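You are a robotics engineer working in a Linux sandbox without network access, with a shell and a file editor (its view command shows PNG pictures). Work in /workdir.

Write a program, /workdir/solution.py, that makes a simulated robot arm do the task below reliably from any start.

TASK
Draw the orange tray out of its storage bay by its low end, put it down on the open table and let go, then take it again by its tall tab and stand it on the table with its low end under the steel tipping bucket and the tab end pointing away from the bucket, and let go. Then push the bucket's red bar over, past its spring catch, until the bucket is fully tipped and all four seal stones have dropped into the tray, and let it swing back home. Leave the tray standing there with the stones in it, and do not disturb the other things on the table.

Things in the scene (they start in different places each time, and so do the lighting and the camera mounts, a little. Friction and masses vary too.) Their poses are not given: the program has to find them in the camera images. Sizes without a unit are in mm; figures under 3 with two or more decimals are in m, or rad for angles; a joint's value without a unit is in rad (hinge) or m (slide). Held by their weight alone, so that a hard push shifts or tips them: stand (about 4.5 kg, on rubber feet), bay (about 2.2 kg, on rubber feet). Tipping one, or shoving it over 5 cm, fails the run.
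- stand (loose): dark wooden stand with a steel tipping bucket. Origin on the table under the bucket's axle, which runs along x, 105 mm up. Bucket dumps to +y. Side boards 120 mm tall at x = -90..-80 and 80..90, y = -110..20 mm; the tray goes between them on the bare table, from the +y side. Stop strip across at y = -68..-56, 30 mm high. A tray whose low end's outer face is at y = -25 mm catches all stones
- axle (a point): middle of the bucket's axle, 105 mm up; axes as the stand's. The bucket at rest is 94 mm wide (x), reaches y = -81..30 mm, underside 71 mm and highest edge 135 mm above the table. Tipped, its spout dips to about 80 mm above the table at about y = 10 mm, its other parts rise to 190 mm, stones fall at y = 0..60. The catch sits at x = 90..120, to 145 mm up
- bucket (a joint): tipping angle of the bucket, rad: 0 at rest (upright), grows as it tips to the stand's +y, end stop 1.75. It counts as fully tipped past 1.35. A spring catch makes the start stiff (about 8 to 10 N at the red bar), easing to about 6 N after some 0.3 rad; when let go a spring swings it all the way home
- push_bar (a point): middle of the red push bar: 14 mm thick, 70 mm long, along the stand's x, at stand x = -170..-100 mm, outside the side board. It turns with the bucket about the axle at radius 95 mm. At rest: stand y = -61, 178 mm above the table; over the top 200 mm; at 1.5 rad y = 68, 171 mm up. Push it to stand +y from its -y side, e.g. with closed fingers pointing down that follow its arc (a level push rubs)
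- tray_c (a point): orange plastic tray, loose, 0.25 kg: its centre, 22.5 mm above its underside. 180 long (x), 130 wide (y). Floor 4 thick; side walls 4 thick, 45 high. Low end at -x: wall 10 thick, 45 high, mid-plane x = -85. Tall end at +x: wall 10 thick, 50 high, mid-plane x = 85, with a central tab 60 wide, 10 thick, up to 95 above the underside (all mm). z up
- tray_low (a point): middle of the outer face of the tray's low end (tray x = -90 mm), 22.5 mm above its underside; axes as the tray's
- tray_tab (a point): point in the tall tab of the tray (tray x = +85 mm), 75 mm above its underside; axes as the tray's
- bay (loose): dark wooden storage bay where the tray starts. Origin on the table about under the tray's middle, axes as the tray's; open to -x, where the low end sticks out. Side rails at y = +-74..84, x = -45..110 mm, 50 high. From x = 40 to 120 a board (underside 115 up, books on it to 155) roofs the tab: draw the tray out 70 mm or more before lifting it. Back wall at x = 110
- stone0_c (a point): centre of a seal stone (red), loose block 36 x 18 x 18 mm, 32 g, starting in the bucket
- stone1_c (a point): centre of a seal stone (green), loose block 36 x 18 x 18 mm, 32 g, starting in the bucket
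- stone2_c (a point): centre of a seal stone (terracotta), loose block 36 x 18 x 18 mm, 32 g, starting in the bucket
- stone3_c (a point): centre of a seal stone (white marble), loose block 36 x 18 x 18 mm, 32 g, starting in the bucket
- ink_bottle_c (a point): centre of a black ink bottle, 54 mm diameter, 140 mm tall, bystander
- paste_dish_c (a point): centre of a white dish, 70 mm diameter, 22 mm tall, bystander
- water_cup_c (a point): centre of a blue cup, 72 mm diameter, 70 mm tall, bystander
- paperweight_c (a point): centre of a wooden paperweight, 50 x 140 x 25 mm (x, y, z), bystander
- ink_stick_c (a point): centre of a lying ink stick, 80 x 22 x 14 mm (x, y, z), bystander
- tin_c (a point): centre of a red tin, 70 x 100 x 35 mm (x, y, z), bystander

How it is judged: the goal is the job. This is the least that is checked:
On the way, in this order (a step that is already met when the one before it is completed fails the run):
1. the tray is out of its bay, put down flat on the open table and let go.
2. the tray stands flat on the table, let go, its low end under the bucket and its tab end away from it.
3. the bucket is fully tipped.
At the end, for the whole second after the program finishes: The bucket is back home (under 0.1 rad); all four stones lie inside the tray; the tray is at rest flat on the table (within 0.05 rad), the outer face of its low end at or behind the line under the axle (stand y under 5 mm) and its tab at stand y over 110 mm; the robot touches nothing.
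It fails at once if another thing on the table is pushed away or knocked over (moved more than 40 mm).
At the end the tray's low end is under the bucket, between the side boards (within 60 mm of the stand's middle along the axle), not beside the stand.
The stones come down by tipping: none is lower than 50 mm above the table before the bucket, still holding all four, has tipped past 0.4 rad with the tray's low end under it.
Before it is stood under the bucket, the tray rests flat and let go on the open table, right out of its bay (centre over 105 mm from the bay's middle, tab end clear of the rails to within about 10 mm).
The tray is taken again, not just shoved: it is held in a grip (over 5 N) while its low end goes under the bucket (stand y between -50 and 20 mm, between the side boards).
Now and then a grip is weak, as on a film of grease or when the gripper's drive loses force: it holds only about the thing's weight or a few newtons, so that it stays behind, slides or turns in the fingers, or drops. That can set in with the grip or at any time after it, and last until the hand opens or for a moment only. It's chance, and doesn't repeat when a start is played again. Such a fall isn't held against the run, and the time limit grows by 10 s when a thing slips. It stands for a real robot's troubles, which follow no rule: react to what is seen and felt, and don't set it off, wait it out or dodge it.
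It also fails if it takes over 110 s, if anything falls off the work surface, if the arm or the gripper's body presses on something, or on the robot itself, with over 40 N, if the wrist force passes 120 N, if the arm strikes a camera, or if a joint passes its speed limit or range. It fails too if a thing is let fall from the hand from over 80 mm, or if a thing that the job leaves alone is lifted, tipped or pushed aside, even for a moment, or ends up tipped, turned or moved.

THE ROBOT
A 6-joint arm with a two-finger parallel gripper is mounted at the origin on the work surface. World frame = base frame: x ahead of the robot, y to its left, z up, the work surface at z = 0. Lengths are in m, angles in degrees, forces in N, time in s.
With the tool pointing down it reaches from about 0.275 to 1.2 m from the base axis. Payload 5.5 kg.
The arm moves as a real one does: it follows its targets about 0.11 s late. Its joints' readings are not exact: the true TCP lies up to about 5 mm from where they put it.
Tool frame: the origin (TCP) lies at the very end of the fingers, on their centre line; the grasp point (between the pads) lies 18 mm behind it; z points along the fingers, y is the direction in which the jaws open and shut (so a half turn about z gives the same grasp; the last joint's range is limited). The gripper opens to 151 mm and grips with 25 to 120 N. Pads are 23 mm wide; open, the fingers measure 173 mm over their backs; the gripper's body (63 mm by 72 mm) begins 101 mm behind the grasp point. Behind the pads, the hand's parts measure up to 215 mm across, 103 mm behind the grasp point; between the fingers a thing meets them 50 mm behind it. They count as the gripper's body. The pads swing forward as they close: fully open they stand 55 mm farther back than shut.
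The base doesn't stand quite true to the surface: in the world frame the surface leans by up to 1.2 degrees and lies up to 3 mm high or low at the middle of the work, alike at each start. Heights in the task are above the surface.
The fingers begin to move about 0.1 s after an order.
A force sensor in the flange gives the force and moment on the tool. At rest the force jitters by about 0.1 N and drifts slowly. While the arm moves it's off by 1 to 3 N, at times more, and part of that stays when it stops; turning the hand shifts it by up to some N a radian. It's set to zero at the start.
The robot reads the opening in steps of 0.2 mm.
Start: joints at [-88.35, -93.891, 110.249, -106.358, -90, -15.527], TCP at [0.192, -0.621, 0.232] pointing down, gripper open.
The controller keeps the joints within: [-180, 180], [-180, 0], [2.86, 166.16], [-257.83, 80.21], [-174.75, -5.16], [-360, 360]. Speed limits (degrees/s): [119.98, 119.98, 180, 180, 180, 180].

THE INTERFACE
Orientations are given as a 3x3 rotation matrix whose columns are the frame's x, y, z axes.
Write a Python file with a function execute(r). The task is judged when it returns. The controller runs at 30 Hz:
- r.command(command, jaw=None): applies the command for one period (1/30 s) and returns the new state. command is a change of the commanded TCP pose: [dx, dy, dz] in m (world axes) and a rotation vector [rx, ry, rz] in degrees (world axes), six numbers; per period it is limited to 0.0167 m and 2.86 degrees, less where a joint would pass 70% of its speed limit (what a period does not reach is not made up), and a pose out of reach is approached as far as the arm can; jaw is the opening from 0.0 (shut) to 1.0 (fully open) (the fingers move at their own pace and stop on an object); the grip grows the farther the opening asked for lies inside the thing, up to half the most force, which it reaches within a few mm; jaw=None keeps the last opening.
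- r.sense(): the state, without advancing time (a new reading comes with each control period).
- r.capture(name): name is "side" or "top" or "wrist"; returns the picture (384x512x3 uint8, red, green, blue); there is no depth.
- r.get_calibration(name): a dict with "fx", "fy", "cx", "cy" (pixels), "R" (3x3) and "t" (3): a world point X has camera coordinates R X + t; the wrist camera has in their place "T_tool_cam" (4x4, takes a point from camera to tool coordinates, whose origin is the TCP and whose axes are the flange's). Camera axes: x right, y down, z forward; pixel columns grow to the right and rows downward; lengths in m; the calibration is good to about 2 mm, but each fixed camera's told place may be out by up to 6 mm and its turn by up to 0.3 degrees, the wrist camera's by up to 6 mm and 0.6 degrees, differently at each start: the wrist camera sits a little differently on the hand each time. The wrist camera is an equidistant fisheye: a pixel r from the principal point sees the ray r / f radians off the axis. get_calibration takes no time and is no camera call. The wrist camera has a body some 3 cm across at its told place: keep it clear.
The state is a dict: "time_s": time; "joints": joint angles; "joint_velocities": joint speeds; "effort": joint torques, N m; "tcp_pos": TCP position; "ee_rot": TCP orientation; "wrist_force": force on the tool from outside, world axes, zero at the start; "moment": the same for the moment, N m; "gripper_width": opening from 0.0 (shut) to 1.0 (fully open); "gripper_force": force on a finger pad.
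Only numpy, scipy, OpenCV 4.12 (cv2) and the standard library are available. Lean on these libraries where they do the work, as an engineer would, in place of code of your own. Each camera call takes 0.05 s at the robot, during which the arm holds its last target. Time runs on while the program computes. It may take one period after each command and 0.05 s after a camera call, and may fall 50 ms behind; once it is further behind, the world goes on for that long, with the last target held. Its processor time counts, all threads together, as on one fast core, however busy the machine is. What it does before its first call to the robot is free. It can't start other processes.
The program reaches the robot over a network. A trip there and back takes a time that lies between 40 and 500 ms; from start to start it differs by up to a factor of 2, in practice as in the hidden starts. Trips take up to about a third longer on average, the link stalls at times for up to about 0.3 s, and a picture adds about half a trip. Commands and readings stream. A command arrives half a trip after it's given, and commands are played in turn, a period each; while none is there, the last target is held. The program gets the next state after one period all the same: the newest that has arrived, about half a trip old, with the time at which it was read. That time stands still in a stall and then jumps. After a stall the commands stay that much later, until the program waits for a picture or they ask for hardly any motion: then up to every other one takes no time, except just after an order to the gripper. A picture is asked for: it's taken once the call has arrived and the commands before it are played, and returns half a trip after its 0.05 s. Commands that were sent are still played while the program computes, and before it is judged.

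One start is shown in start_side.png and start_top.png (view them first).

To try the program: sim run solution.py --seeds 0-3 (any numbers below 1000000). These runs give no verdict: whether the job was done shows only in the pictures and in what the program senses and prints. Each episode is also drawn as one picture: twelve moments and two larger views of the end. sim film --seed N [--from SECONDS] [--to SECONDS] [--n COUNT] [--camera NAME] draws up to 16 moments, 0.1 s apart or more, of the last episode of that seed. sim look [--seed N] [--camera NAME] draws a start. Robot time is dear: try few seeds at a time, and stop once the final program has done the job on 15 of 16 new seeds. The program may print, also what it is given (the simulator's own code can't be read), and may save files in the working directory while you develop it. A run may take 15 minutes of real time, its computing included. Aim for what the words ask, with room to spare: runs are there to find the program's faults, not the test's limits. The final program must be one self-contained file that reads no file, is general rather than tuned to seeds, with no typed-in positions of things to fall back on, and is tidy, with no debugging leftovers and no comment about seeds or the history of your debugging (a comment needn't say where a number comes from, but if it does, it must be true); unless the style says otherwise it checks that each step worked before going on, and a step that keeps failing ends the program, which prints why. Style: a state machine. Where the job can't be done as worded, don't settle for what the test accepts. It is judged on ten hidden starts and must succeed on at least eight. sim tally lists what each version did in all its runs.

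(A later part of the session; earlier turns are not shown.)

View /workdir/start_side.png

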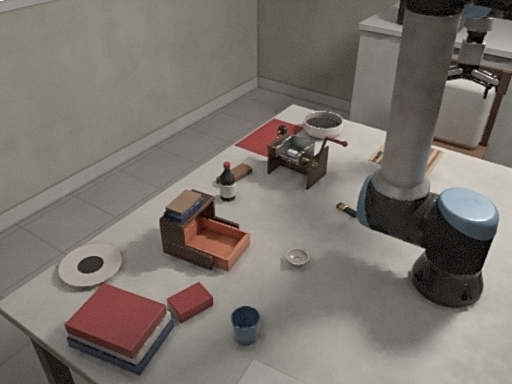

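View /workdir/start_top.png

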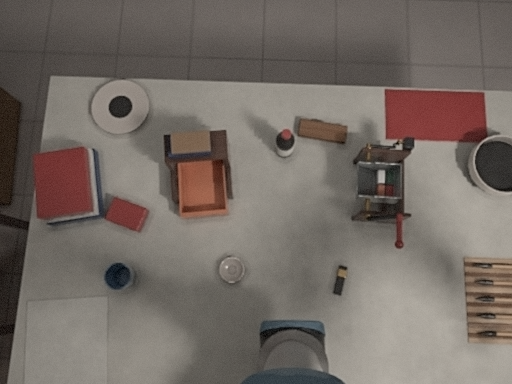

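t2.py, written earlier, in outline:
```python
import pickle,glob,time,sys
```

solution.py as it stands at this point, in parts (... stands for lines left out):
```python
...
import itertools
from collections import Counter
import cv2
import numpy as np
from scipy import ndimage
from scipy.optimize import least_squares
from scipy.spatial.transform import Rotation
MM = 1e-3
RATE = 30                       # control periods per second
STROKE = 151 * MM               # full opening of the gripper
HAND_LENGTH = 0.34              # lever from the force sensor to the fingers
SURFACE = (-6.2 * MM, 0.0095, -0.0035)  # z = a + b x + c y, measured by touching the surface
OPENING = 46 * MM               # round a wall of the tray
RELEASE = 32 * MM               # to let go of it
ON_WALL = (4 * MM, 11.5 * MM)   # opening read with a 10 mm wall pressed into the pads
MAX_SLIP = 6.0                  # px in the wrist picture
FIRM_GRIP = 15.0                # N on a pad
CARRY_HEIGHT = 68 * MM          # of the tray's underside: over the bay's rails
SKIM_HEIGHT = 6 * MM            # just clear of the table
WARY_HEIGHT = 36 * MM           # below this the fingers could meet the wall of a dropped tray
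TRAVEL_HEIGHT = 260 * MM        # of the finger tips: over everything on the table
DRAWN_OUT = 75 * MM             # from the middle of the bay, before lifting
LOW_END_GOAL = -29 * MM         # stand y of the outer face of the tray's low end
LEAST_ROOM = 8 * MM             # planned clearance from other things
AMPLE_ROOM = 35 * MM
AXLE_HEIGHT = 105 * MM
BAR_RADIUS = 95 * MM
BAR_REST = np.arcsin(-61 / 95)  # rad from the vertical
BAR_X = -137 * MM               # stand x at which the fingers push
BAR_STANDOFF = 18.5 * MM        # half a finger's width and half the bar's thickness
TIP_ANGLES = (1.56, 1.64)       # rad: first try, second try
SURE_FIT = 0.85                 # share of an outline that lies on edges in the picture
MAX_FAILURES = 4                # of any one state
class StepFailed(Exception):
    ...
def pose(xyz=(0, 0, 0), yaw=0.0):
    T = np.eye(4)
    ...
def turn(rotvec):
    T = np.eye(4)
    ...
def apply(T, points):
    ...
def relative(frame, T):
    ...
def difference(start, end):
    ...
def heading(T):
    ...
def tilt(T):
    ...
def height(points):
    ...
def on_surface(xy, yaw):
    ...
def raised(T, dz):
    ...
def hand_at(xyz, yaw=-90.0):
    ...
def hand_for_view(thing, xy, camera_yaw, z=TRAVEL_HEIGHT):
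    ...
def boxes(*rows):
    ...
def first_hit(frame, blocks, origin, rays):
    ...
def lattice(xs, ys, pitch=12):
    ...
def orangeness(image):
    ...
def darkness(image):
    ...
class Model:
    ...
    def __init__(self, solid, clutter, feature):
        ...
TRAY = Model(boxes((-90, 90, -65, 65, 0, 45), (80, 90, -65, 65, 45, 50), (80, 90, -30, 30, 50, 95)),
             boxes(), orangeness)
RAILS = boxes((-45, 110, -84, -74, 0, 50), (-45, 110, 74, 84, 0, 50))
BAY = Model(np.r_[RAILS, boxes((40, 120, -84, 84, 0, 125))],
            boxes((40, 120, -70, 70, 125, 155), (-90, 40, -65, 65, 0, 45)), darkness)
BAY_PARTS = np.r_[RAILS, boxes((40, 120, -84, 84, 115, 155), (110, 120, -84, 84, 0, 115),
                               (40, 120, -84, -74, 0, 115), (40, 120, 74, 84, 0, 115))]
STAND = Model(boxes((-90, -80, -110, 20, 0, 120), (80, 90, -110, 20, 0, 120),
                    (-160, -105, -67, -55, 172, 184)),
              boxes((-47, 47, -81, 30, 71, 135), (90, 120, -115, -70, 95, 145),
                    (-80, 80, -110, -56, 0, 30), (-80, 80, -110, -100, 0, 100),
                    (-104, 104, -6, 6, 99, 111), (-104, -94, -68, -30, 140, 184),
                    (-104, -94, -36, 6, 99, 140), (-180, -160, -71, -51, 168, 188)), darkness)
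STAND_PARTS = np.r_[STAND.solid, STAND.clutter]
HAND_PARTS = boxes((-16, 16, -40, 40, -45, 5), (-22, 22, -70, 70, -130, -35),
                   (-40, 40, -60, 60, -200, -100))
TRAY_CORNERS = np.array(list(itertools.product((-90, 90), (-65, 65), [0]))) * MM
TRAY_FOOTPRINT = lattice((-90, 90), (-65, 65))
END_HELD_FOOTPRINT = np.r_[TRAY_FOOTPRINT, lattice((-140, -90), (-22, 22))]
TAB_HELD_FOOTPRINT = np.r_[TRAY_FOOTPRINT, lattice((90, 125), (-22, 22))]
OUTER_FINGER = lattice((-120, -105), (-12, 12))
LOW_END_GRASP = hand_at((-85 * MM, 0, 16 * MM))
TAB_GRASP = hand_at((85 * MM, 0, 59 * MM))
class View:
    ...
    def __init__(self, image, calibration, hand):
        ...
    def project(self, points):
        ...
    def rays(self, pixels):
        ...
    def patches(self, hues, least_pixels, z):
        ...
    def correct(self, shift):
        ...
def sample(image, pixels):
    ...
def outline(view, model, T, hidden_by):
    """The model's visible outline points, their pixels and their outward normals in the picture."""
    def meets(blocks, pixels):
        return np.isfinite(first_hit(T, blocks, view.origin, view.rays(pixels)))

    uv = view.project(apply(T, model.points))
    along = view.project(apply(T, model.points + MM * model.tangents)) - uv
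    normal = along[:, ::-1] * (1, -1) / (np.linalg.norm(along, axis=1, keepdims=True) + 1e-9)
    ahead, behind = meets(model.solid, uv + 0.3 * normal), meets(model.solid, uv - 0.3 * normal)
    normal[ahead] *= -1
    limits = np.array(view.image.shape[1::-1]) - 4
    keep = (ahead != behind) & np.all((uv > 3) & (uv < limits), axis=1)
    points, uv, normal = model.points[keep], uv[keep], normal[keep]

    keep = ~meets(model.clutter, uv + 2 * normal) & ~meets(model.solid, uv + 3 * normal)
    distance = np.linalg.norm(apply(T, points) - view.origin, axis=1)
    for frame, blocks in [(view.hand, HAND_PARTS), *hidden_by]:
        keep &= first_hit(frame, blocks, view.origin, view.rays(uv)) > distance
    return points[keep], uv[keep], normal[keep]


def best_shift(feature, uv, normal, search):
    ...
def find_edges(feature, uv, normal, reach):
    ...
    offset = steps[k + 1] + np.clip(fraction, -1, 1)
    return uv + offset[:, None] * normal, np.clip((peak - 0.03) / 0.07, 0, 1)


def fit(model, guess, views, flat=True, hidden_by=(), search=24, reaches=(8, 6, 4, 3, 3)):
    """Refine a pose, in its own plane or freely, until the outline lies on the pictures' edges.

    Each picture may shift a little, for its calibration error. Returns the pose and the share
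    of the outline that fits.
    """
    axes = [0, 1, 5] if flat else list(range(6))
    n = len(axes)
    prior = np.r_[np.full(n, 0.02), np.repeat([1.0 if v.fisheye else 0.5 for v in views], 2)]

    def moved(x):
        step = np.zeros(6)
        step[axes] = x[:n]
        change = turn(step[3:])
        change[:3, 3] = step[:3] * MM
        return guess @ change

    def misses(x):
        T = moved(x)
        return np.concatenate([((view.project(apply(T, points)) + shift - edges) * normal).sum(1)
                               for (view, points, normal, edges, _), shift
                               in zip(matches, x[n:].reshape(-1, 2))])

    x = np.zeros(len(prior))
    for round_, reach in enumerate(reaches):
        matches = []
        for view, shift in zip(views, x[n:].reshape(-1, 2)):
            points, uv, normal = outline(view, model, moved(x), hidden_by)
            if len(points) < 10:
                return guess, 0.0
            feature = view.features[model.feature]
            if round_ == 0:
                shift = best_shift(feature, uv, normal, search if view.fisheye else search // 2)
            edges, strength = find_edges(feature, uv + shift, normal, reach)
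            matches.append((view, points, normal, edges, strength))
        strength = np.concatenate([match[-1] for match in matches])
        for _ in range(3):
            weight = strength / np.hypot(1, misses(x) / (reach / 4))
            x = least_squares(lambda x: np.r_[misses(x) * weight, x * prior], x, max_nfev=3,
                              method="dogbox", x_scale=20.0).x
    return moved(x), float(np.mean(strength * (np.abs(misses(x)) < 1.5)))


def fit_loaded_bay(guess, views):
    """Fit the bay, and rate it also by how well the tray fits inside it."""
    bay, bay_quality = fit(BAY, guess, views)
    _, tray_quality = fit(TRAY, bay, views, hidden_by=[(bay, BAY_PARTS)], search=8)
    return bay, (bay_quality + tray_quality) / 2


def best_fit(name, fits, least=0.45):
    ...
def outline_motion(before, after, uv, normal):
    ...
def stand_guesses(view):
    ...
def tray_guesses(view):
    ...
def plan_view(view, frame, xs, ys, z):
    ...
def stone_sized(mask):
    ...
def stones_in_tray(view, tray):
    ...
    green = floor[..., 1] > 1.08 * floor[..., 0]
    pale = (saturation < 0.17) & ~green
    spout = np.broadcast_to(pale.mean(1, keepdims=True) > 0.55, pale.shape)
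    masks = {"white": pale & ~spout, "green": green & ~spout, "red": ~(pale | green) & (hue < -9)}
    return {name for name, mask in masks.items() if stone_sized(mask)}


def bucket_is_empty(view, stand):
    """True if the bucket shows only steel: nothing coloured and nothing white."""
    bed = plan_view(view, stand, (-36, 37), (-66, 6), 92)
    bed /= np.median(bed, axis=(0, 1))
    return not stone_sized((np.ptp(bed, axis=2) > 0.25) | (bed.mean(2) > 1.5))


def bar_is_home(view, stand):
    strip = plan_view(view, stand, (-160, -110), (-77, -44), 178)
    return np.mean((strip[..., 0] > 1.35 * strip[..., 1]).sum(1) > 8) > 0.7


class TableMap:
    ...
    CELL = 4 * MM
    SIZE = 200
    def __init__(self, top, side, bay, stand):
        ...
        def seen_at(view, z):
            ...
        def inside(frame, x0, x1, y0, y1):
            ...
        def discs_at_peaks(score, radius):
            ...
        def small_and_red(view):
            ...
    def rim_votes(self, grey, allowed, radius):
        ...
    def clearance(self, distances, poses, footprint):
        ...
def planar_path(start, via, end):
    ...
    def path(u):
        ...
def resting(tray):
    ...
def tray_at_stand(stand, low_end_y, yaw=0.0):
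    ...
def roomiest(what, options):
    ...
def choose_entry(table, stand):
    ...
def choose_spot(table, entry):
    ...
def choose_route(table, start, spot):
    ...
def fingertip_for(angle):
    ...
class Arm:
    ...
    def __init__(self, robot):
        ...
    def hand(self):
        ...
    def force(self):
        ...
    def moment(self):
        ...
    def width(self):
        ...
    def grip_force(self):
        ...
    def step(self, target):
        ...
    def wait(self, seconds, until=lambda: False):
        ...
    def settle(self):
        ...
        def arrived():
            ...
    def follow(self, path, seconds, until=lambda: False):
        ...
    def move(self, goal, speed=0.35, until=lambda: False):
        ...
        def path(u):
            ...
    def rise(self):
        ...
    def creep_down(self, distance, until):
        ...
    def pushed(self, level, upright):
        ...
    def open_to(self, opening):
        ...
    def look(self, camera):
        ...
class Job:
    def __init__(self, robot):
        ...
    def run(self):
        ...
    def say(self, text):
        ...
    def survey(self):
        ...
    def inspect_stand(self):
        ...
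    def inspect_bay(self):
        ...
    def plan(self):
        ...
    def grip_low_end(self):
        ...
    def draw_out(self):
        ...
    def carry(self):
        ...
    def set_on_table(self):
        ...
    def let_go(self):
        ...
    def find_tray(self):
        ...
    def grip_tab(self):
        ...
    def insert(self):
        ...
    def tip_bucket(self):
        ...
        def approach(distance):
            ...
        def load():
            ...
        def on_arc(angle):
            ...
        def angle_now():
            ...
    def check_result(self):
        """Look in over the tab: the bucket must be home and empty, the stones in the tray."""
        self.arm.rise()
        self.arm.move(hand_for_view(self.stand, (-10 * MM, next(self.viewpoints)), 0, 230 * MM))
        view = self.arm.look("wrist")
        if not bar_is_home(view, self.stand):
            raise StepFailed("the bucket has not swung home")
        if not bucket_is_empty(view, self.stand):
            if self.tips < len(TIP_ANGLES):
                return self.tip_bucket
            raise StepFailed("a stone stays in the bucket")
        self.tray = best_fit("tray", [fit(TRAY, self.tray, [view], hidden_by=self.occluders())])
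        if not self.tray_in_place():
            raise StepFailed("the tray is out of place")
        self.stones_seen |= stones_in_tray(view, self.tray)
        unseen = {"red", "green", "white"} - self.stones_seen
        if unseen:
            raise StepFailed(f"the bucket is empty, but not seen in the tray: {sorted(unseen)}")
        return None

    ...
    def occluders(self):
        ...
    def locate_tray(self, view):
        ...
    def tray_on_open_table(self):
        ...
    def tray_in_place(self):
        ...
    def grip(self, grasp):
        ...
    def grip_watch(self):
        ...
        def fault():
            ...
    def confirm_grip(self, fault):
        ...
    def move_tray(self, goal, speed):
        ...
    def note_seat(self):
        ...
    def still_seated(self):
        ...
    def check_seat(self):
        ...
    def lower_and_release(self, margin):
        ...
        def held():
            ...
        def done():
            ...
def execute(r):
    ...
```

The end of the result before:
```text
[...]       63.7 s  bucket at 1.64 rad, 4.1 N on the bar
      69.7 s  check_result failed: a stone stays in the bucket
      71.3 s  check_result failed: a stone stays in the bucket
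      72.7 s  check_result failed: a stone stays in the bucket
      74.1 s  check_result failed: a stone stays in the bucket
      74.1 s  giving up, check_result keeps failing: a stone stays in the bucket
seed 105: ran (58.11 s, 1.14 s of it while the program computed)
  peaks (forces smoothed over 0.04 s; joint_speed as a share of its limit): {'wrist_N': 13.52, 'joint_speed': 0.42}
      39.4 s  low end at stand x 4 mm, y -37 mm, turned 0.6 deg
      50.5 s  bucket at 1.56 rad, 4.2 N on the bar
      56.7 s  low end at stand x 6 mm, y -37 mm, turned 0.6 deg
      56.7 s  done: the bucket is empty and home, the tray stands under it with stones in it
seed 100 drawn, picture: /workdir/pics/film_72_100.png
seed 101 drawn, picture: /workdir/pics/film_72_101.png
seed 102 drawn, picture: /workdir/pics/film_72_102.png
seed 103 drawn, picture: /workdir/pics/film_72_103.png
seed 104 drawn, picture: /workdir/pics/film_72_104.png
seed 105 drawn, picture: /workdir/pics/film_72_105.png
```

```bash
cd /workdir; cat > ends.py <<'E'
import cv2,numpy as np,sys,re
O=[]
for p in re.findall(r'picture: (\S+)',open(sys.argv[1]).read()):
    im=cv2.imread(p)[675:1125,:600][:260,130:600].copy(); im=cv2.resize(im,None,fx=1.35,fy=1.35,interpolation=cv2.INTER_CUBIC); cv2.putText(im,p.split('_')[-1][:-4],(5,25),0,.8,(0,0,255),2); O.append(im)
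while len(O)%3: O.append(O[0]*0)
cv2.imwrite('m.png',np.vstack([np.hstack(O[i:i+3]) for i in range(0,len(O),3)]))
E
python3 ends.py o1.txt
```

View /workdir/m.png

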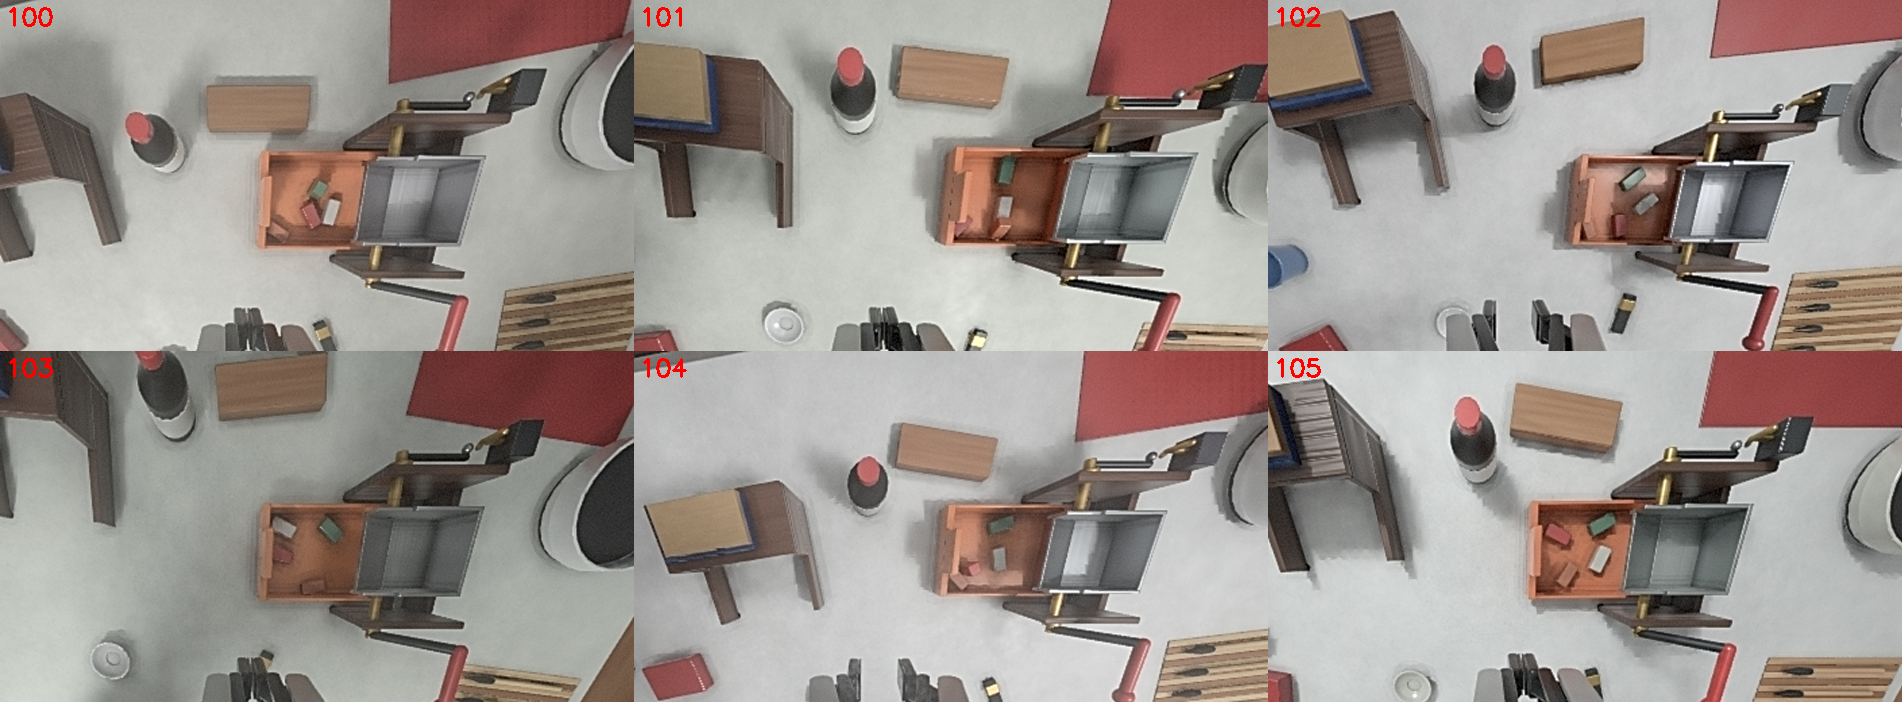

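```bash
cd /workdir; python3 - <<'E'
exec(open('ed.py').read())
between("def bucket_is_empty","def bar_is_home",'''def bucket_is_empty(view, stand, white_is_out):
    """True if the bucket shows only steel. Once the white stone is out, a bright patch is glare."""
    bed = plan_view(view, stand, (-36, 37), (-66, 6), 92)
    bed /= np.median(bed, axis=(0, 1))
    coloured, bright = np.ptp(bed, axis=2) > 0.25, bed.mean(2) > 1.5
    return not stone_sized(coloured) and (white_is_out or not stone_sized(bright))


''')
between("        if not bucket_is_empty(","        unseen =",'''        self.tray = best_fit("tray", [fit(TRAY, self.tray, [view], hidden_by=self.occluders())])
        if not self.tray_in_place():
            raise StepFailed("the tray is out of place")
        self.stones_seen |= stones_in_tray(view, self.tray)
        if not bucket_is_empty(view, self.stand, "white" in self.stones_seen):
            if self.tips < len(TIP_ANGLES):
                return self.tip_bucket
            raise StepFailed("a stone stays in the bucket")
''')
save()
E
cat solution.py wrap.txt > dev.py; sim run dev.py --seeds 100,102 | grep -E "^seed.*ran|peaks|failed|giving|done|bucket at|Error|Trace|tag|grip_|draw|insert|set_on|find"; python3 - <<'E'
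import pickle,numpy as np,glob,os
for f in sorted(glob.glob('d/r_*'),key=os.path.getmtime)[-2:]:
    D=pickle.load(open(f,'rb')); print(f,[(round(s['time_s'],1),s['wrist_force'].round().tolist(),round(s['gripper_width']*151)) for s in D['st'] if np.linalg.norm(s['wrist_force'])>14][::2][:20])
E
```

```text
seed 100: ran (54.82 s, 1.36 s of it while the program computed)
  peaks (forces smoothed over 0.04 s; joint_speed as a share of its limit): {'wrist_N': 11.61, 'joint_speed': 0.45}
       7.1 s  grip_low_end
      10.6 s  draw_out
      17.1 s  set_on_table
      21.7 s  find_tray
      23.7 s  grip_tab
      27.3 s  insert
      34.6 s  find_tray
      47.5 s  bucket at 1.56 rad, 3.9 N on the bar
      53.4 s  done: the bucket is empty and home, the tray stands under it with stones in it
    tag 72362 2S:0.13 2S:0.84 2S:0.12 2S:0.84 2S:0.12 2S:0.84 2B:0.42 2T:0.23 2B:0.30 2T:0.59 2B:0.86 2T:0.94 3S:0.83 4B:0.80 4T:0.98 4S:0.87 8S:0.78 8T:0.93 8T:0.97 11S:0.77 11T:0.87 11T:0.89 12T:0.90
seed 102: ran (56.96 s, 2.17 s of it while the program computed)
  peaks (forces smoothed over 0.04 s; joint_speed as a share of its limit): {'wrist_N': 11.48, 'joint_speed': 0.43}
       8.0 s  grip_low_end
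      11.6 s  draw_out
      18.2 s  set_on_table
      23.6 s  find_tray
      26.2 s  grip_tab
      29.9 s  insert
      36.5 s  find_tray
      49.5 s  bucket at 1.56 rad, 4.0 N on the bar
      55.5 s  done: the bucket is empty and home, the tray stands under it with stones in it
    tag 83807 2S:0.17 2S:0.86 2B:0.92 2T:0.77 2B:0.36 2T:0.53 2B:0.57 2T:0.15 2B:0.34 2T:0.04 2B:0.92 2T:0.76 2B:0.36 2T:0.53 2B:0.57 2T:0.15 2B:0.55 2T:0.05 2B:0.92 2T:0.77 2B:0.35 2T:0.53 2B:0.57 2T:0.15 2B:0.33 2T:0.03 3S:0.73 4B:0.79 4T:0.96 4S:0.75 8S:0.65 8T:0.80 9T:0.95 9T:0.80 12S:0.67 12T:0.85 12T:0.86 13T:0.86
seed 100 drawn, picture: /workdir/pics/film_74_100.png
seed 102 drawn, picture: /workdir/pics/film_74_102.png
d/r_72362.pk [(10.5, [-4.0, -0.0, 28.0], 9)]
d/r_83807.pk [(11.5, [2.0, 0.0, 23.0], 9)]
```

```bash
cd /workdir; sim run solution.py --seeds 200-207 > o2.txt; grep -E "^seed.*(ran|fail)|peaks|failed|giving|done|low end|Error|Trace" o2.txt; python3 ends.py o2.txt
```

View /workdir/m.png

```text
seed 200: ran (53.46 s, 1.13 s of it while the program computed)
  peaks (forces smoothed over 0.04 s; joint_speed as a share of its limit): {'wrist_N': 11.09, 'joint_speed': 0.43}
      35.6 s  low end at stand x 2 mm, y -30 mm, turned -0.2 deg
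      52.1 s  low end at stand x 5 mm, y -30 mm, turned 0.1 deg
      52.1 s  done: the bucket is empty and home, the tray stands under it with stones in it
seed 201: ran (54.61 s, 1.43 s of it while the program computed)
  peaks (forces smoothed over 0.04 s; joint_speed as a share of its limit): {'wrist_N': 12.29, 'joint_speed': 0.43}
      11.1 s  draw_out failed: the grip has gone weak
      35.0 s  insert failed: the grip has gone weak
      49.9 s  find_tray failed: cannot make out the stand (best fit 0.27)
      50.9 s  find_tray failed: cannot make out the stand (best fit 0.28)
      51.8 s  find_tray failed: cannot make out the stand (best fit 0.28)
      52.8 s  find_tray failed: cannot make out the stand (best fit 0.25)
      52.8 s  giving up, find_tray keeps failing: cannot make out the stand (best fit 0.25)
seed 202: ran (52.66 s, 0.84 s of it while the program computed)
  peaks (forces smoothed over 0.04 s; joint_speed as a share of its limit): {'wrist_N': 12.4, 'joint_speed': 0.44}
      34.9 s  low end at stand x 0 mm, y -32 mm, turned 0.1 deg
      51.3 s  low end at stand x 1 mm, y -32 mm, turned 0.1 deg
      51.3 s  done: the bucket is empty and home, the tray stands under it with stones in it
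seed 203: ran (60.71 s, 1.2 s of it while the program computed)
  peaks (forces smoothed over 0.04 s; joint_speed as a share of its limit): {'wrist_N': 11.7, 'joint_speed': 0.44}
      39.3 s  low end at stand x 2 mm, y -35 mm, turned -1.7 deg
      56.1 s  low end at stand x 3 mm, y -35 mm, turned -1.3 deg
      56.1 s  check_result failed: the bucket is empty, but not seen in the tray: ['green']
      57.5 s  low end at stand x 2 mm, y -32 mm, turned -1.7 deg
      57.5 s  check_result failed: the bucket is empty, but not seen in the tray: ['green']
      59.3 s  low end at stand x 2 mm, y -34 mm, turned -1.7 deg
      59.3 s  done: the bucket is empty and home, the tray stands under it with stones in it
seed 204: ran (61.68 s, 1.24 s of it while the program computed)
  peaks (forces smoothed over 0.04 s; joint_speed as a share of its limit): {'wrist_N': 11.58, 'joint_speed': 0.44}
      40.2 s  low end at stand x 4 mm, y -30 mm, turned -0.3 deg
      57.0 s  low end at stand x 6 mm, y -31 mm, turned 0.0 deg
      57.0 s  check_result failed: the bucket is empty, but not seen in the tray: ['white']
      58.5 s  low end at stand x 7 mm, y -28 mm, turned -0.1 deg
      58.5 s  check_result failed: the bucket is empty, but not seen in the tray: ['white']
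      60.2 s  low end at stand x 5 mm, y -29 mm, turned -0.1 deg
      60.2 s  done: the bucket is empty and home, the tray stands under it with stones in it
seed 205: ran (57.06 s, 1.09 s of it while the program computed)
  peaks (forces smoothed over 0.04 s; joint_speed as a share of its limit): {'wrist_N': 13.16, 'joint_speed': 0.44}
      39.0 s  low end at stand x -0 mm, y -33 mm, turned -0.3 deg
      55.6 s  low end at stand x 0 mm, y -33 mm, turned -0.2 deg
      55.6 s  done: the bucket is empty and home, the tray stands under it with stones in it
seed 206: ran (57.48 s, 2.61 s of it while the program computed)
  peaks (forces smoothed over 0.04 s; joint_speed as a share of its limit): {'wrist_N': 10.02, 'joint_speed': 0.46}
      39.7 s  low end at stand x 6 mm, y -32 mm, turned -0.7 deg
      56.1 s  low end at stand x 8 mm, y -32 mm, turned -0.7 deg
      56.1 s  done: the bucket is empty and home, the tray stands under it with stones in it
seed 207: ran (55.57 s, 1.97 s of it while the program computed)
  peaks (forces smoothed over 0.04 s; joint_speed as a share of its limit): {'wrist_N': 10.83, 'joint_speed': 0.44}
      37.9 s  low end at stand x 0 mm, y -30 mm, turned 0.3 deg
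      54.2 s  low end at stand x -1 mm, y -31 mm, turned 0.0 deg
      54.2 s  done: the bucket is empty and home, the tray stands under it with stones in it
```

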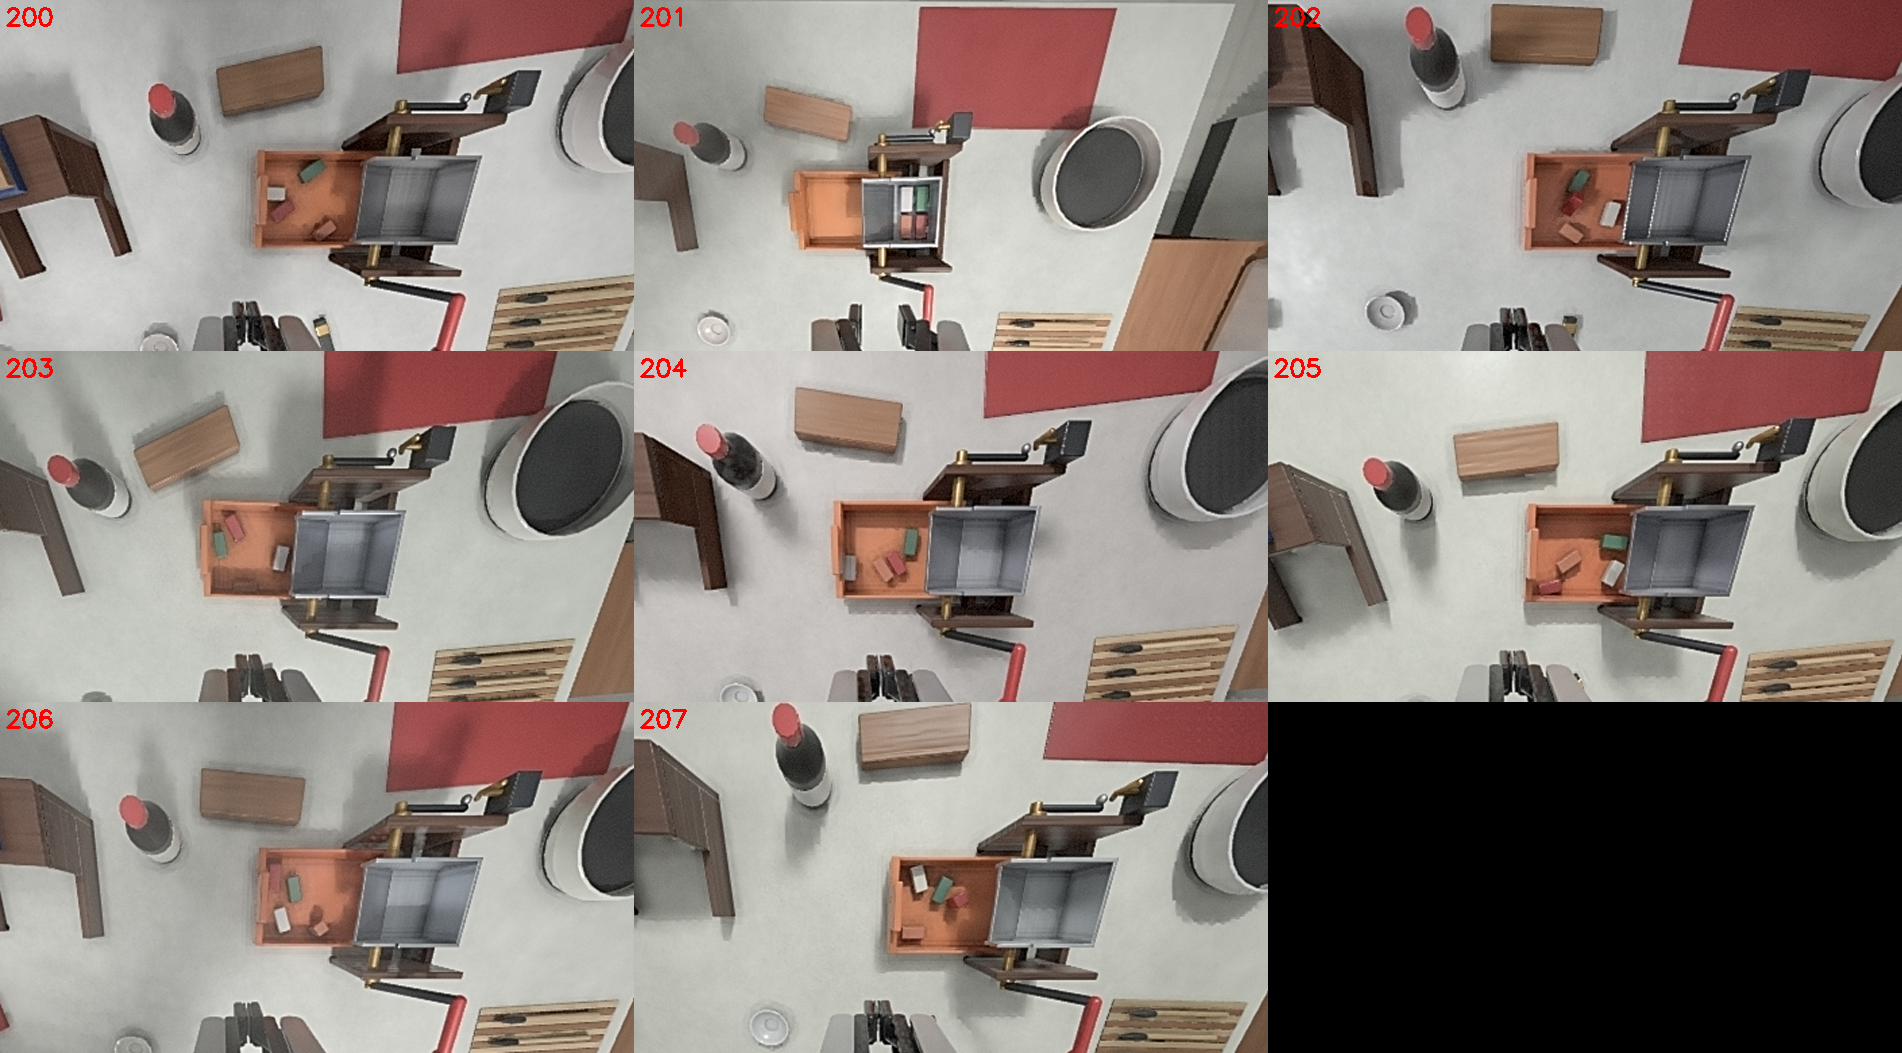

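```bash
cd /workdir; sim run dev.py --seeds 201 | grep -E "^seed.*ran|failed|giving|done|low end|tag"; cat > t10.py <<'E'
from t2 import *
import os
for f in sorted(glob.glob('d/r_*'),key=os.path.getmtime):
    D=pickle.load(open(f,'rb')); out=[]
    for n,name,T,q,nv in D['fits']:
        if name=='STAND' and D['pics'][n-1][0]=='wrist' and n!=4:
            v=mk(D['pics'][n-1]); tr=[x for x in D['fits'] if x[0]==n and x[1]=='TRAY']; hid=[(tr[0][2],TRAY.solid)] if tr else []
            R=[fit(STAND,T@pose((dx*MM,dy*MM,0),a),[v],search=16,hidden_by=hid) for dx,dy,a in ((0,0,0),(6,0,1),(-6,0,-1),(0,8,0),(0,-8,1),(8,8,-1),(-8,-8,0))]
            P=np.array([[*relative(T,r[0])[:2,3]*1e3,heading(relative(T,r[0]))] for r in R])
            out.append(f"{n}: q{q:.2f} min{min(r[1] for r in R):.2f} {abs(P).max(0).round(1)}")
    print(f[4:-3],' | '.join(out))
E
python3 t10.py
```

```text
seed 201: ran (54.67 s, 1.37 s of it while the program computed)
      36.8 s  low end at stand x -1 mm, y -37 mm, turned -1.6 deg
      53.2 s  low end at stand x -1 mm, y -37 mm, turned -1.4 deg
      53.2 s  done: the bucket is empty and home, the tray stands under it with stones in it
    tag 113114 2S:0.16 2S:0.83 2S:0.16 2S:0.83 2S:0.83 2S:0.16 2B:0.60 2T:0.14 2B:0.56 2T:0.08 2B:0.95 2T:0.80 3S:0.70 4B:0.97 4T:0.99 4S:0.79 8S:0.75 8T:0.89 8T:0.99 11S:0.70 11T:0.87 11T:0.85 12T:0.82
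38291 3: q0.67 min0.64 [2.8 1.5 0.4] | 8: q0.72 min0.72 [0.6 0.3 0.1] | 12: q0.64 min0.58 [7.1 0.6 0.6]
82311 3: q0.85 min0.85 [0. 0. 0.] | 8: q0.88 min0.75 [0.9 0.2 1. ] | 11: q0.77 min0.76 [0. 0. 0.]
127308 3: q0.94 min0.94 [0. 0. 0.] | 8: q0.90 min0.90 [0. 0. 0.] | 11: q0.87 min0.87 [0. 0. 0.]
107006 3: q0.84 min0.84 [0. 0. 0.] | 8: q0.79 min0.78 [0. 0. 0.] | 11: q0.79 min0.79 [0. 0. 0.]
82857 3: q0.92 min0.92 [0. 0. 0.] | 8: q0.82 min0.82 [0.1 0.1 0.1] | 11: q0.91 min0.90 [0. 0. 0.]
130470 3: q0.76 min0.76 [0.3 0.1 0. ] | 12: q0.72 min0.72 [0. 0. 0.] | 14: q0.65 min0.64 [1.1 0.9 0.9] | 17: q0.70 min0.70 [0. 0. 0.]
52048 3: q0.83 min0.83 [0. 0. 0.] | 12: q0.82 min0.82 [0. 0. 0.] | 15: q0.78 min0.78 [0. 0. 0.]
31653 3: q0.88 min0.88 [0. 0. 0.] | 13: q0.78 min0.77 [0. 0. 0.] | 16: q0.94 min0.94 [0. 0. 0.]
117338 3: q0.86 min0.86 [0. 0. 0.] | 12: q0.81 min0.80 [0. 0. 0.] | 15: q0.89 min0.89 [0. 0. 0.] | 18: q0.92 min0.92 [0. 0. 0.]
102798 3: q0.94 min0.94 [0. 0. 0.] | 12: q0.96 min0.96 [0. 0. 0.] | 15: q0.90 min0.90 [0. 0. 0.] | 18: q0.94 min0.94 [0. 0. 0.]
50300 3: q0.77 min0.77 [0. 0. 0.] | 8: q0.68 min0.66 [0.1 0.1 0.1] | 11: q0.64 min0.63 [0. 0. 0.]
72362 3: q0.83 min0.83 [0. 0. 0.] | 8: q0.78 min0.78 [0. 0. 0.] | 11: q0.77 min0.77 [0. 0. 0.]
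83807 3: q0.73 min0.66 [2.3 1.3 0.4] | 8: q0.65 min0.63 [1.1 0.1 0.3] | 12: q0.67 min0.67 [0.2 0.1 0. ]
113114 3: q0.70 min0.69 [0. 0. 0.] | 8: q0.75 min0.74 [0.  0.  0.1] | 11: q0.70 min0.54 [11.9  8.1  4.2]
```

```bash
cd /workdir; cat > t11.py <<'E'
from t2 import *
O=[]
for tag,ns in (('113114',(3,8,11)),('38291',(3,8,12)),('83807',(3,8,12))):
    D=pickle.load(open(f'd/r_{tag}.pk','rb')); row=[]
    for n in ns:
        T=[f for f in D['fits'] if f[0]==n and f[1]=='STAND'][0][2]; v=mk(D['pics'][n-1]); T,q=fit(STAND,T,[v],search=16)
        c=v.project(apply(T,(-.03,-.04,.1))).astype(int); k=3.2
        im=cv2.resize(D['pics'][n-1][1][...,::-1],None,fx=k,fy=k,interpolation=cv2.INTER_CUBIC)
        _,uv,nn=outline(v,STAND,T,[]); e,st=find_edges(v.features[darkness],uv,nn,3)
        for u,ee,s in zip(uv,e,st): cv2.circle(im,tuple(((u+.5)*k).astype(int)),2,(0,255,0) if s>.6 and np.linalg.norm(u-ee)<1.5 else (0,0,255),-1)
        row.append(cv2.getRectSubPix(im,(660 if n!=3 else 800,600),tuple(map(float,c*k))))
    O.append(np.hstack(row))
cv2.imwrite('m.png',np.vstack(O))
E
python3 t11.py
```

View /workdir/m.png

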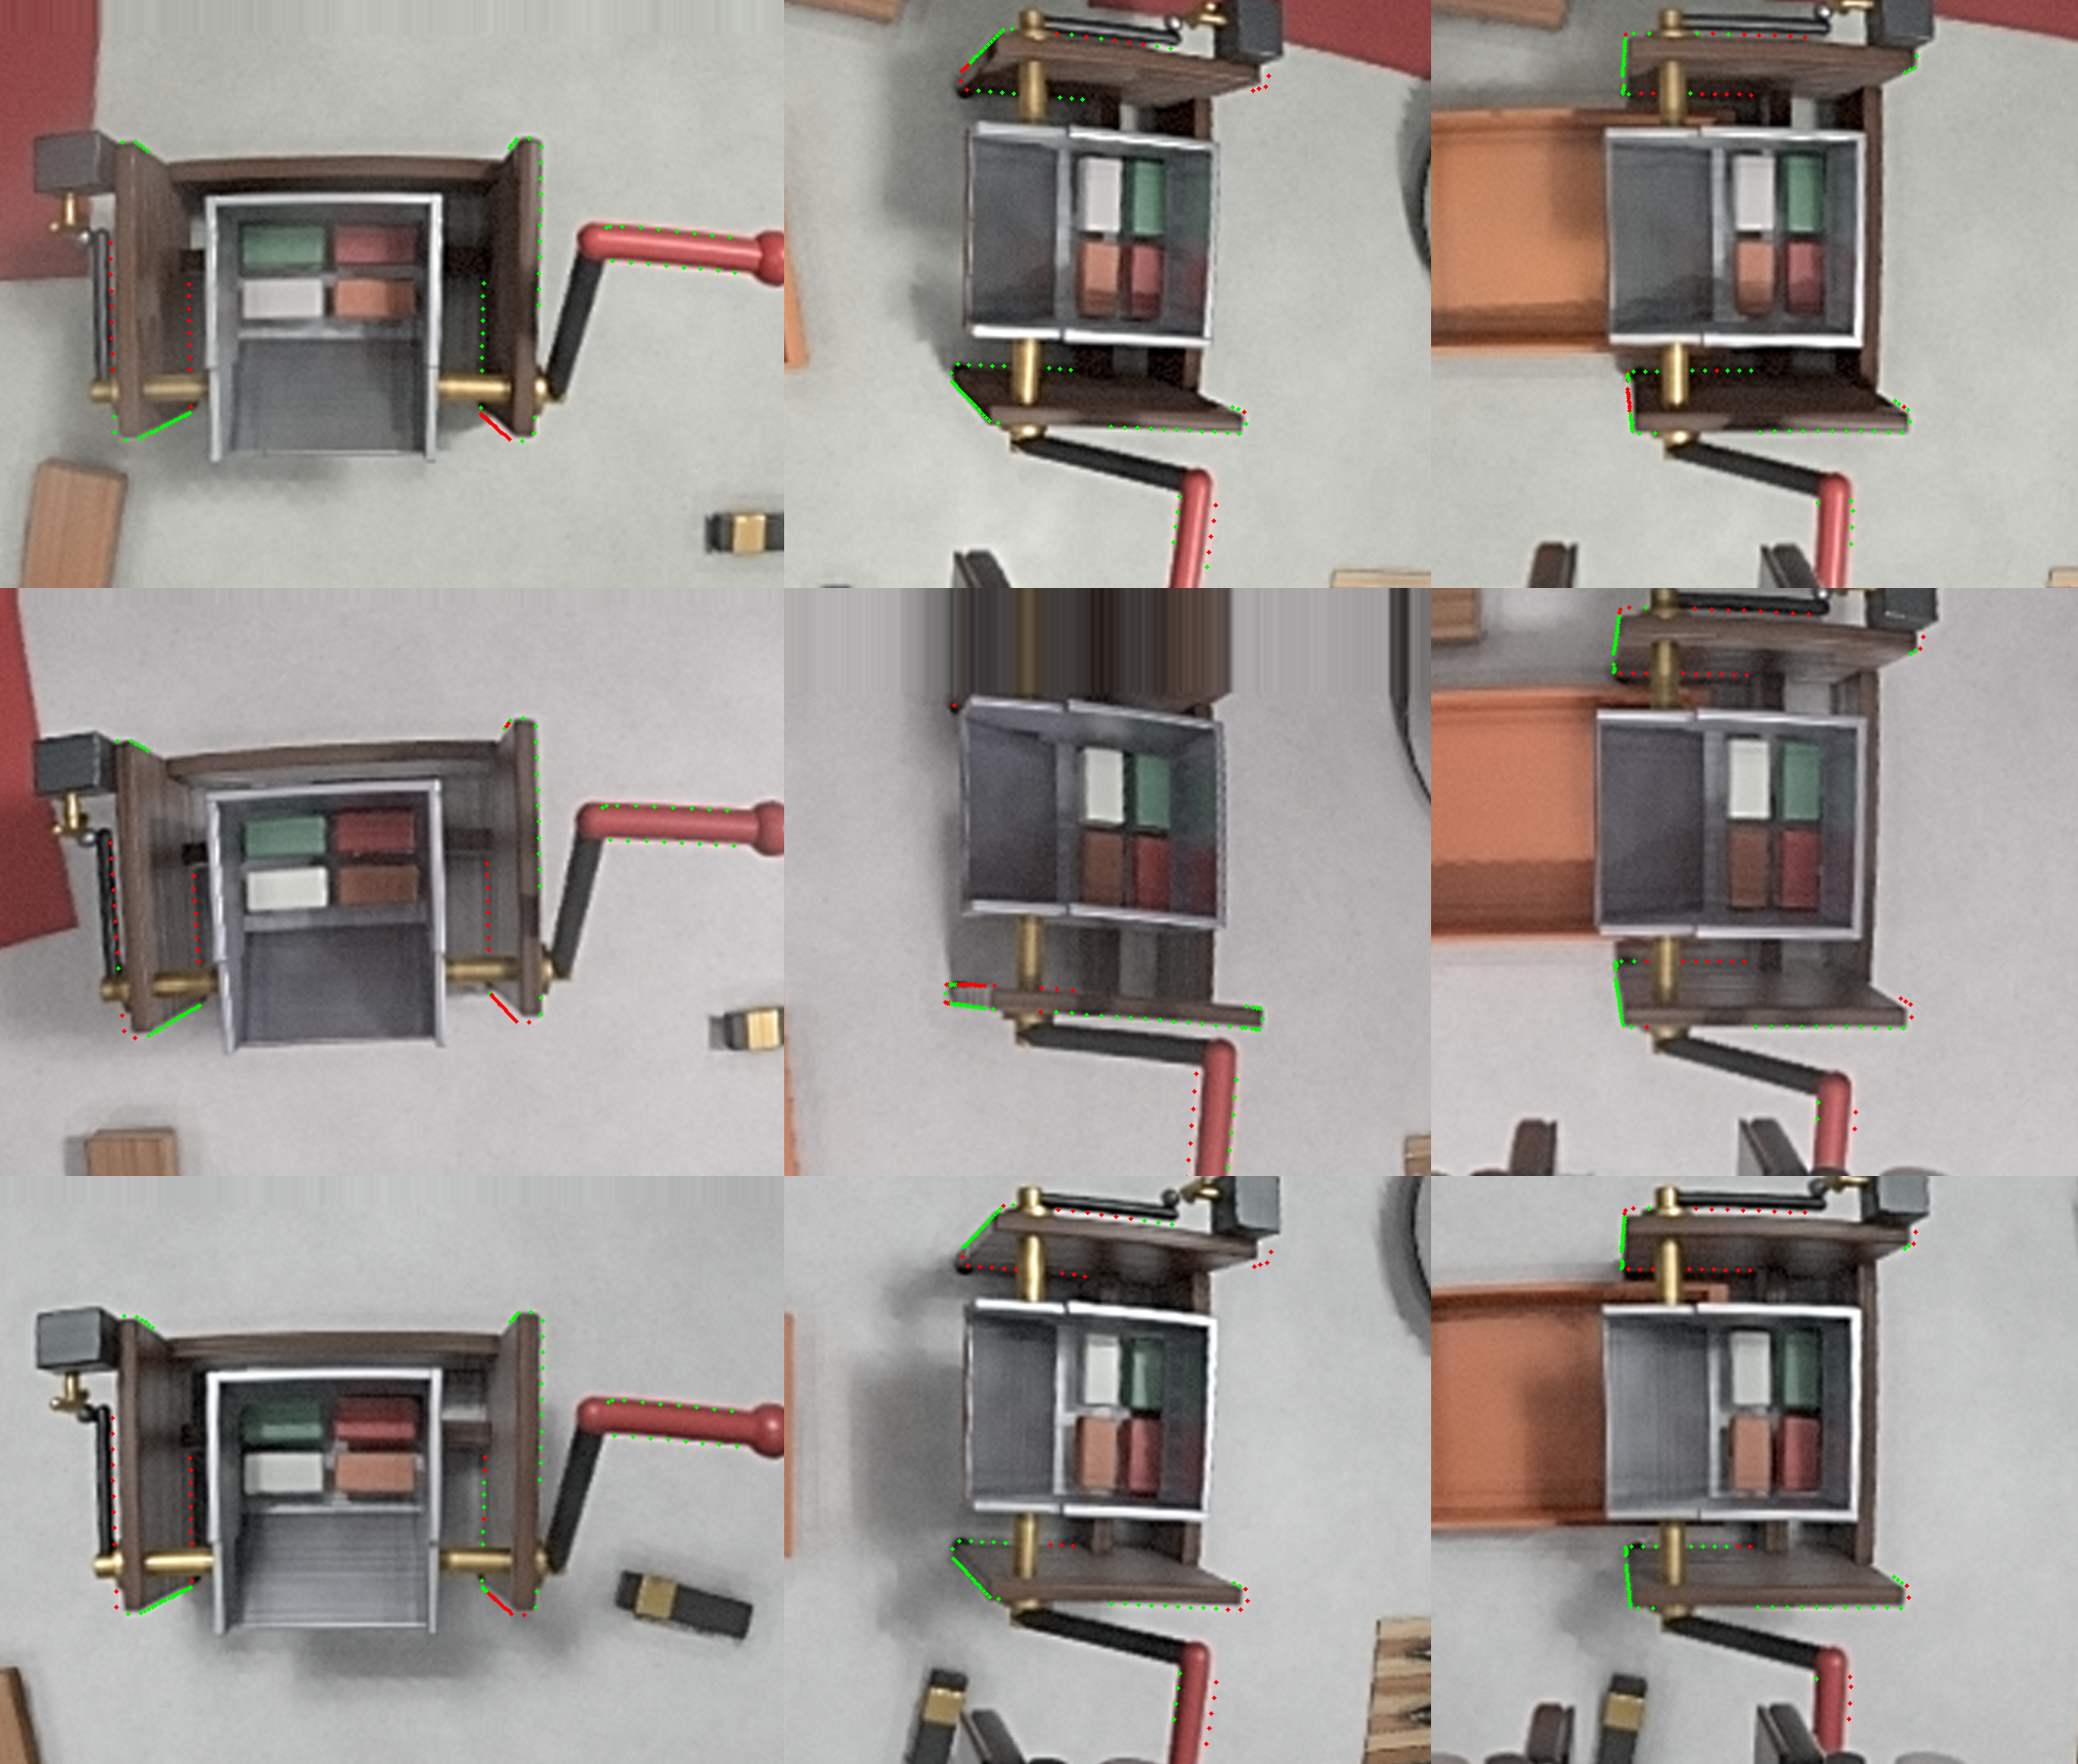

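```bash
cd /workdir; cp solution.py v1.py; python3 - <<'E'
exec(open('ed.py').read())
rep('''    points, uv, normal = model.points[keep], uv[keep], normal[keep]

''','''    keep = np.flatnonzero(keep)
    keep = keep[np.unique(np.round(uv[keep] / 3), axis=0, return_index=True)[1]]  # thin crowded ones
    points, uv, normal = model.points[keep], uv[keep], normal[keep]

''')
between("    Each picture may shift a little","def fit_loaded_bay",'''    Each picture may shift and zoom a little, for its calibration error. Returns the pose and
    the share of the outline that fits.
    """
    axes = [0, 1, 5] if flat else list(range(6))
    n = len(axes)
    prior = np.concatenate([np.full(n, 0.02), *((1, 1, 1.5) if v.fisheye else (0.5, 0.5, 3) for v in views)])

    def moved(x):
        step = np.zeros(6)
        step[axes] = x[:n]
        change = turn(step[3:])
        change[:3, 3] = step[:3] * MM
        return guess @ change

    def adjusted(uv, view, slack):
        return uv + slack[:2] + (uv - view.centre) * slack[2] / 100

    def misses(x):
        T = moved(x)
        return np.concatenate([
            ((adjusted(view.project(apply(T, points)), view, slack) - edges) * normal).sum(1)
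            for (view, points, normal, edges, _), slack in zip(matches, x[n:].reshape(-1, 3))])

    x = np.zeros(len(prior))
    for round_, reach in enumerate(reaches):
        matches = []
        for view, slack in zip(views, x[n:].reshape(-1, 3)):
            points, uv, normal = outline(view, model, moved(x), hidden_by)
            if len(points) < 10:
                return guess, 0.0
            feature, uv = view.features[model.feature], adjusted(uv, view, slack)
            if round_ == 0:
                uv = uv + best_shift(feature, uv, normal, search if view.fisheye else search // 2)
            matches.append((view, points, normal, *find_edges(feature, uv, normal, reach)))
        strength = np.concatenate([match[-1] for match in matches])
        for _ in range(3):
            weight = strength / np.hypot(1, misses(x) / (reach / 4))
            x = least_squares(lambda x: np.r_[misses(x) * weight, x * prior], x, max_nfev=3,
                              method="dogbox", x_scale=20.0).x
    return moved(x), float(np.mean(strength * (np.abs(misses(x)) < 1.5)))


''')
save()
E
cat > t12.py <<'E'
from t2 import *
import os
A=[]
for f in sorted(glob.glob('d/r_*')):
    D=pickle.load(open(f,'rb'))
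    for n,name,T,q,nv in D['fits']:
        if name=='STAND' and D['pics'][n-1][0]=='wrist' and n!=4: v=mk(D['pics'][n-1]); A.append((v,fit(STAND,T,[v],search=8)[0]))
Y=np.arange(-114,-88,2)
for z in range(30,125,10):
    r=[]
    for y in Y:
        e=[]
        for v,T in A:
            P=np.array([(x,y,z) for x in range(-50,51,10)])*MM; d=np.array([0,1.5*MM,0])
            f=v.features[darkness]; e.append(np.clip(sample(f,v.project(apply(T,P+d))[None])-sample(f,v.project(apply(T,P-d))[None]),0,.3).mean())
        r.append(np.mean(e))
    print(z,np.round(r,2))
print(Y)
E
python3 t12.py
```

```text
30 [0.08 0.05 0.02 0.02 0.06 0.1  0.06 0.02 0.02 0.04 0.02 0.03 0.04]
40 [0.16 0.1  0.05 0.02 0.02 0.05 0.09 0.07 0.03 0.03 0.03 0.03 0.03]
50 [0.15 0.21 0.14 0.05 0.01 0.02 0.04 0.08 0.08 0.05 0.04 0.01 0.02]
60 [0.02 0.1  0.22 0.2  0.07 0.02 0.02 0.03 0.06 0.09 0.07 0.04 0.01]
70 [0.01 0.01 0.06 0.17 0.2  0.12 0.04 0.03 0.02 0.04 0.09 0.09 0.03]
80 [0.01 0.   0.01 0.05 0.13 0.16 0.14 0.08 0.05 0.03 0.02 0.08 0.1 ]
90 [0.01 0.01 0.01 0.01 0.05 0.1  0.13 0.12 0.08 0.07 0.06 0.03 0.07]
100 [0.01 0.01 0.01 0.01 0.01 0.06 0.08 0.09 0.12 0.1  0.05 0.06 0.06]
110 [0.01 0.01 0.01 0.01 0.01 0.02 0.06 0.07 0.05 0.09 0.12 0.07 0.02]
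120 [0.01 0.01 0.01 0.01 0.01 0.01 0.03 0.07 0.07 0.04 0.06 0.11 0.09]
[-114 -112 -110 -108 -106 -104 -102 -100  -98  -96  -94  -92  -90]
```

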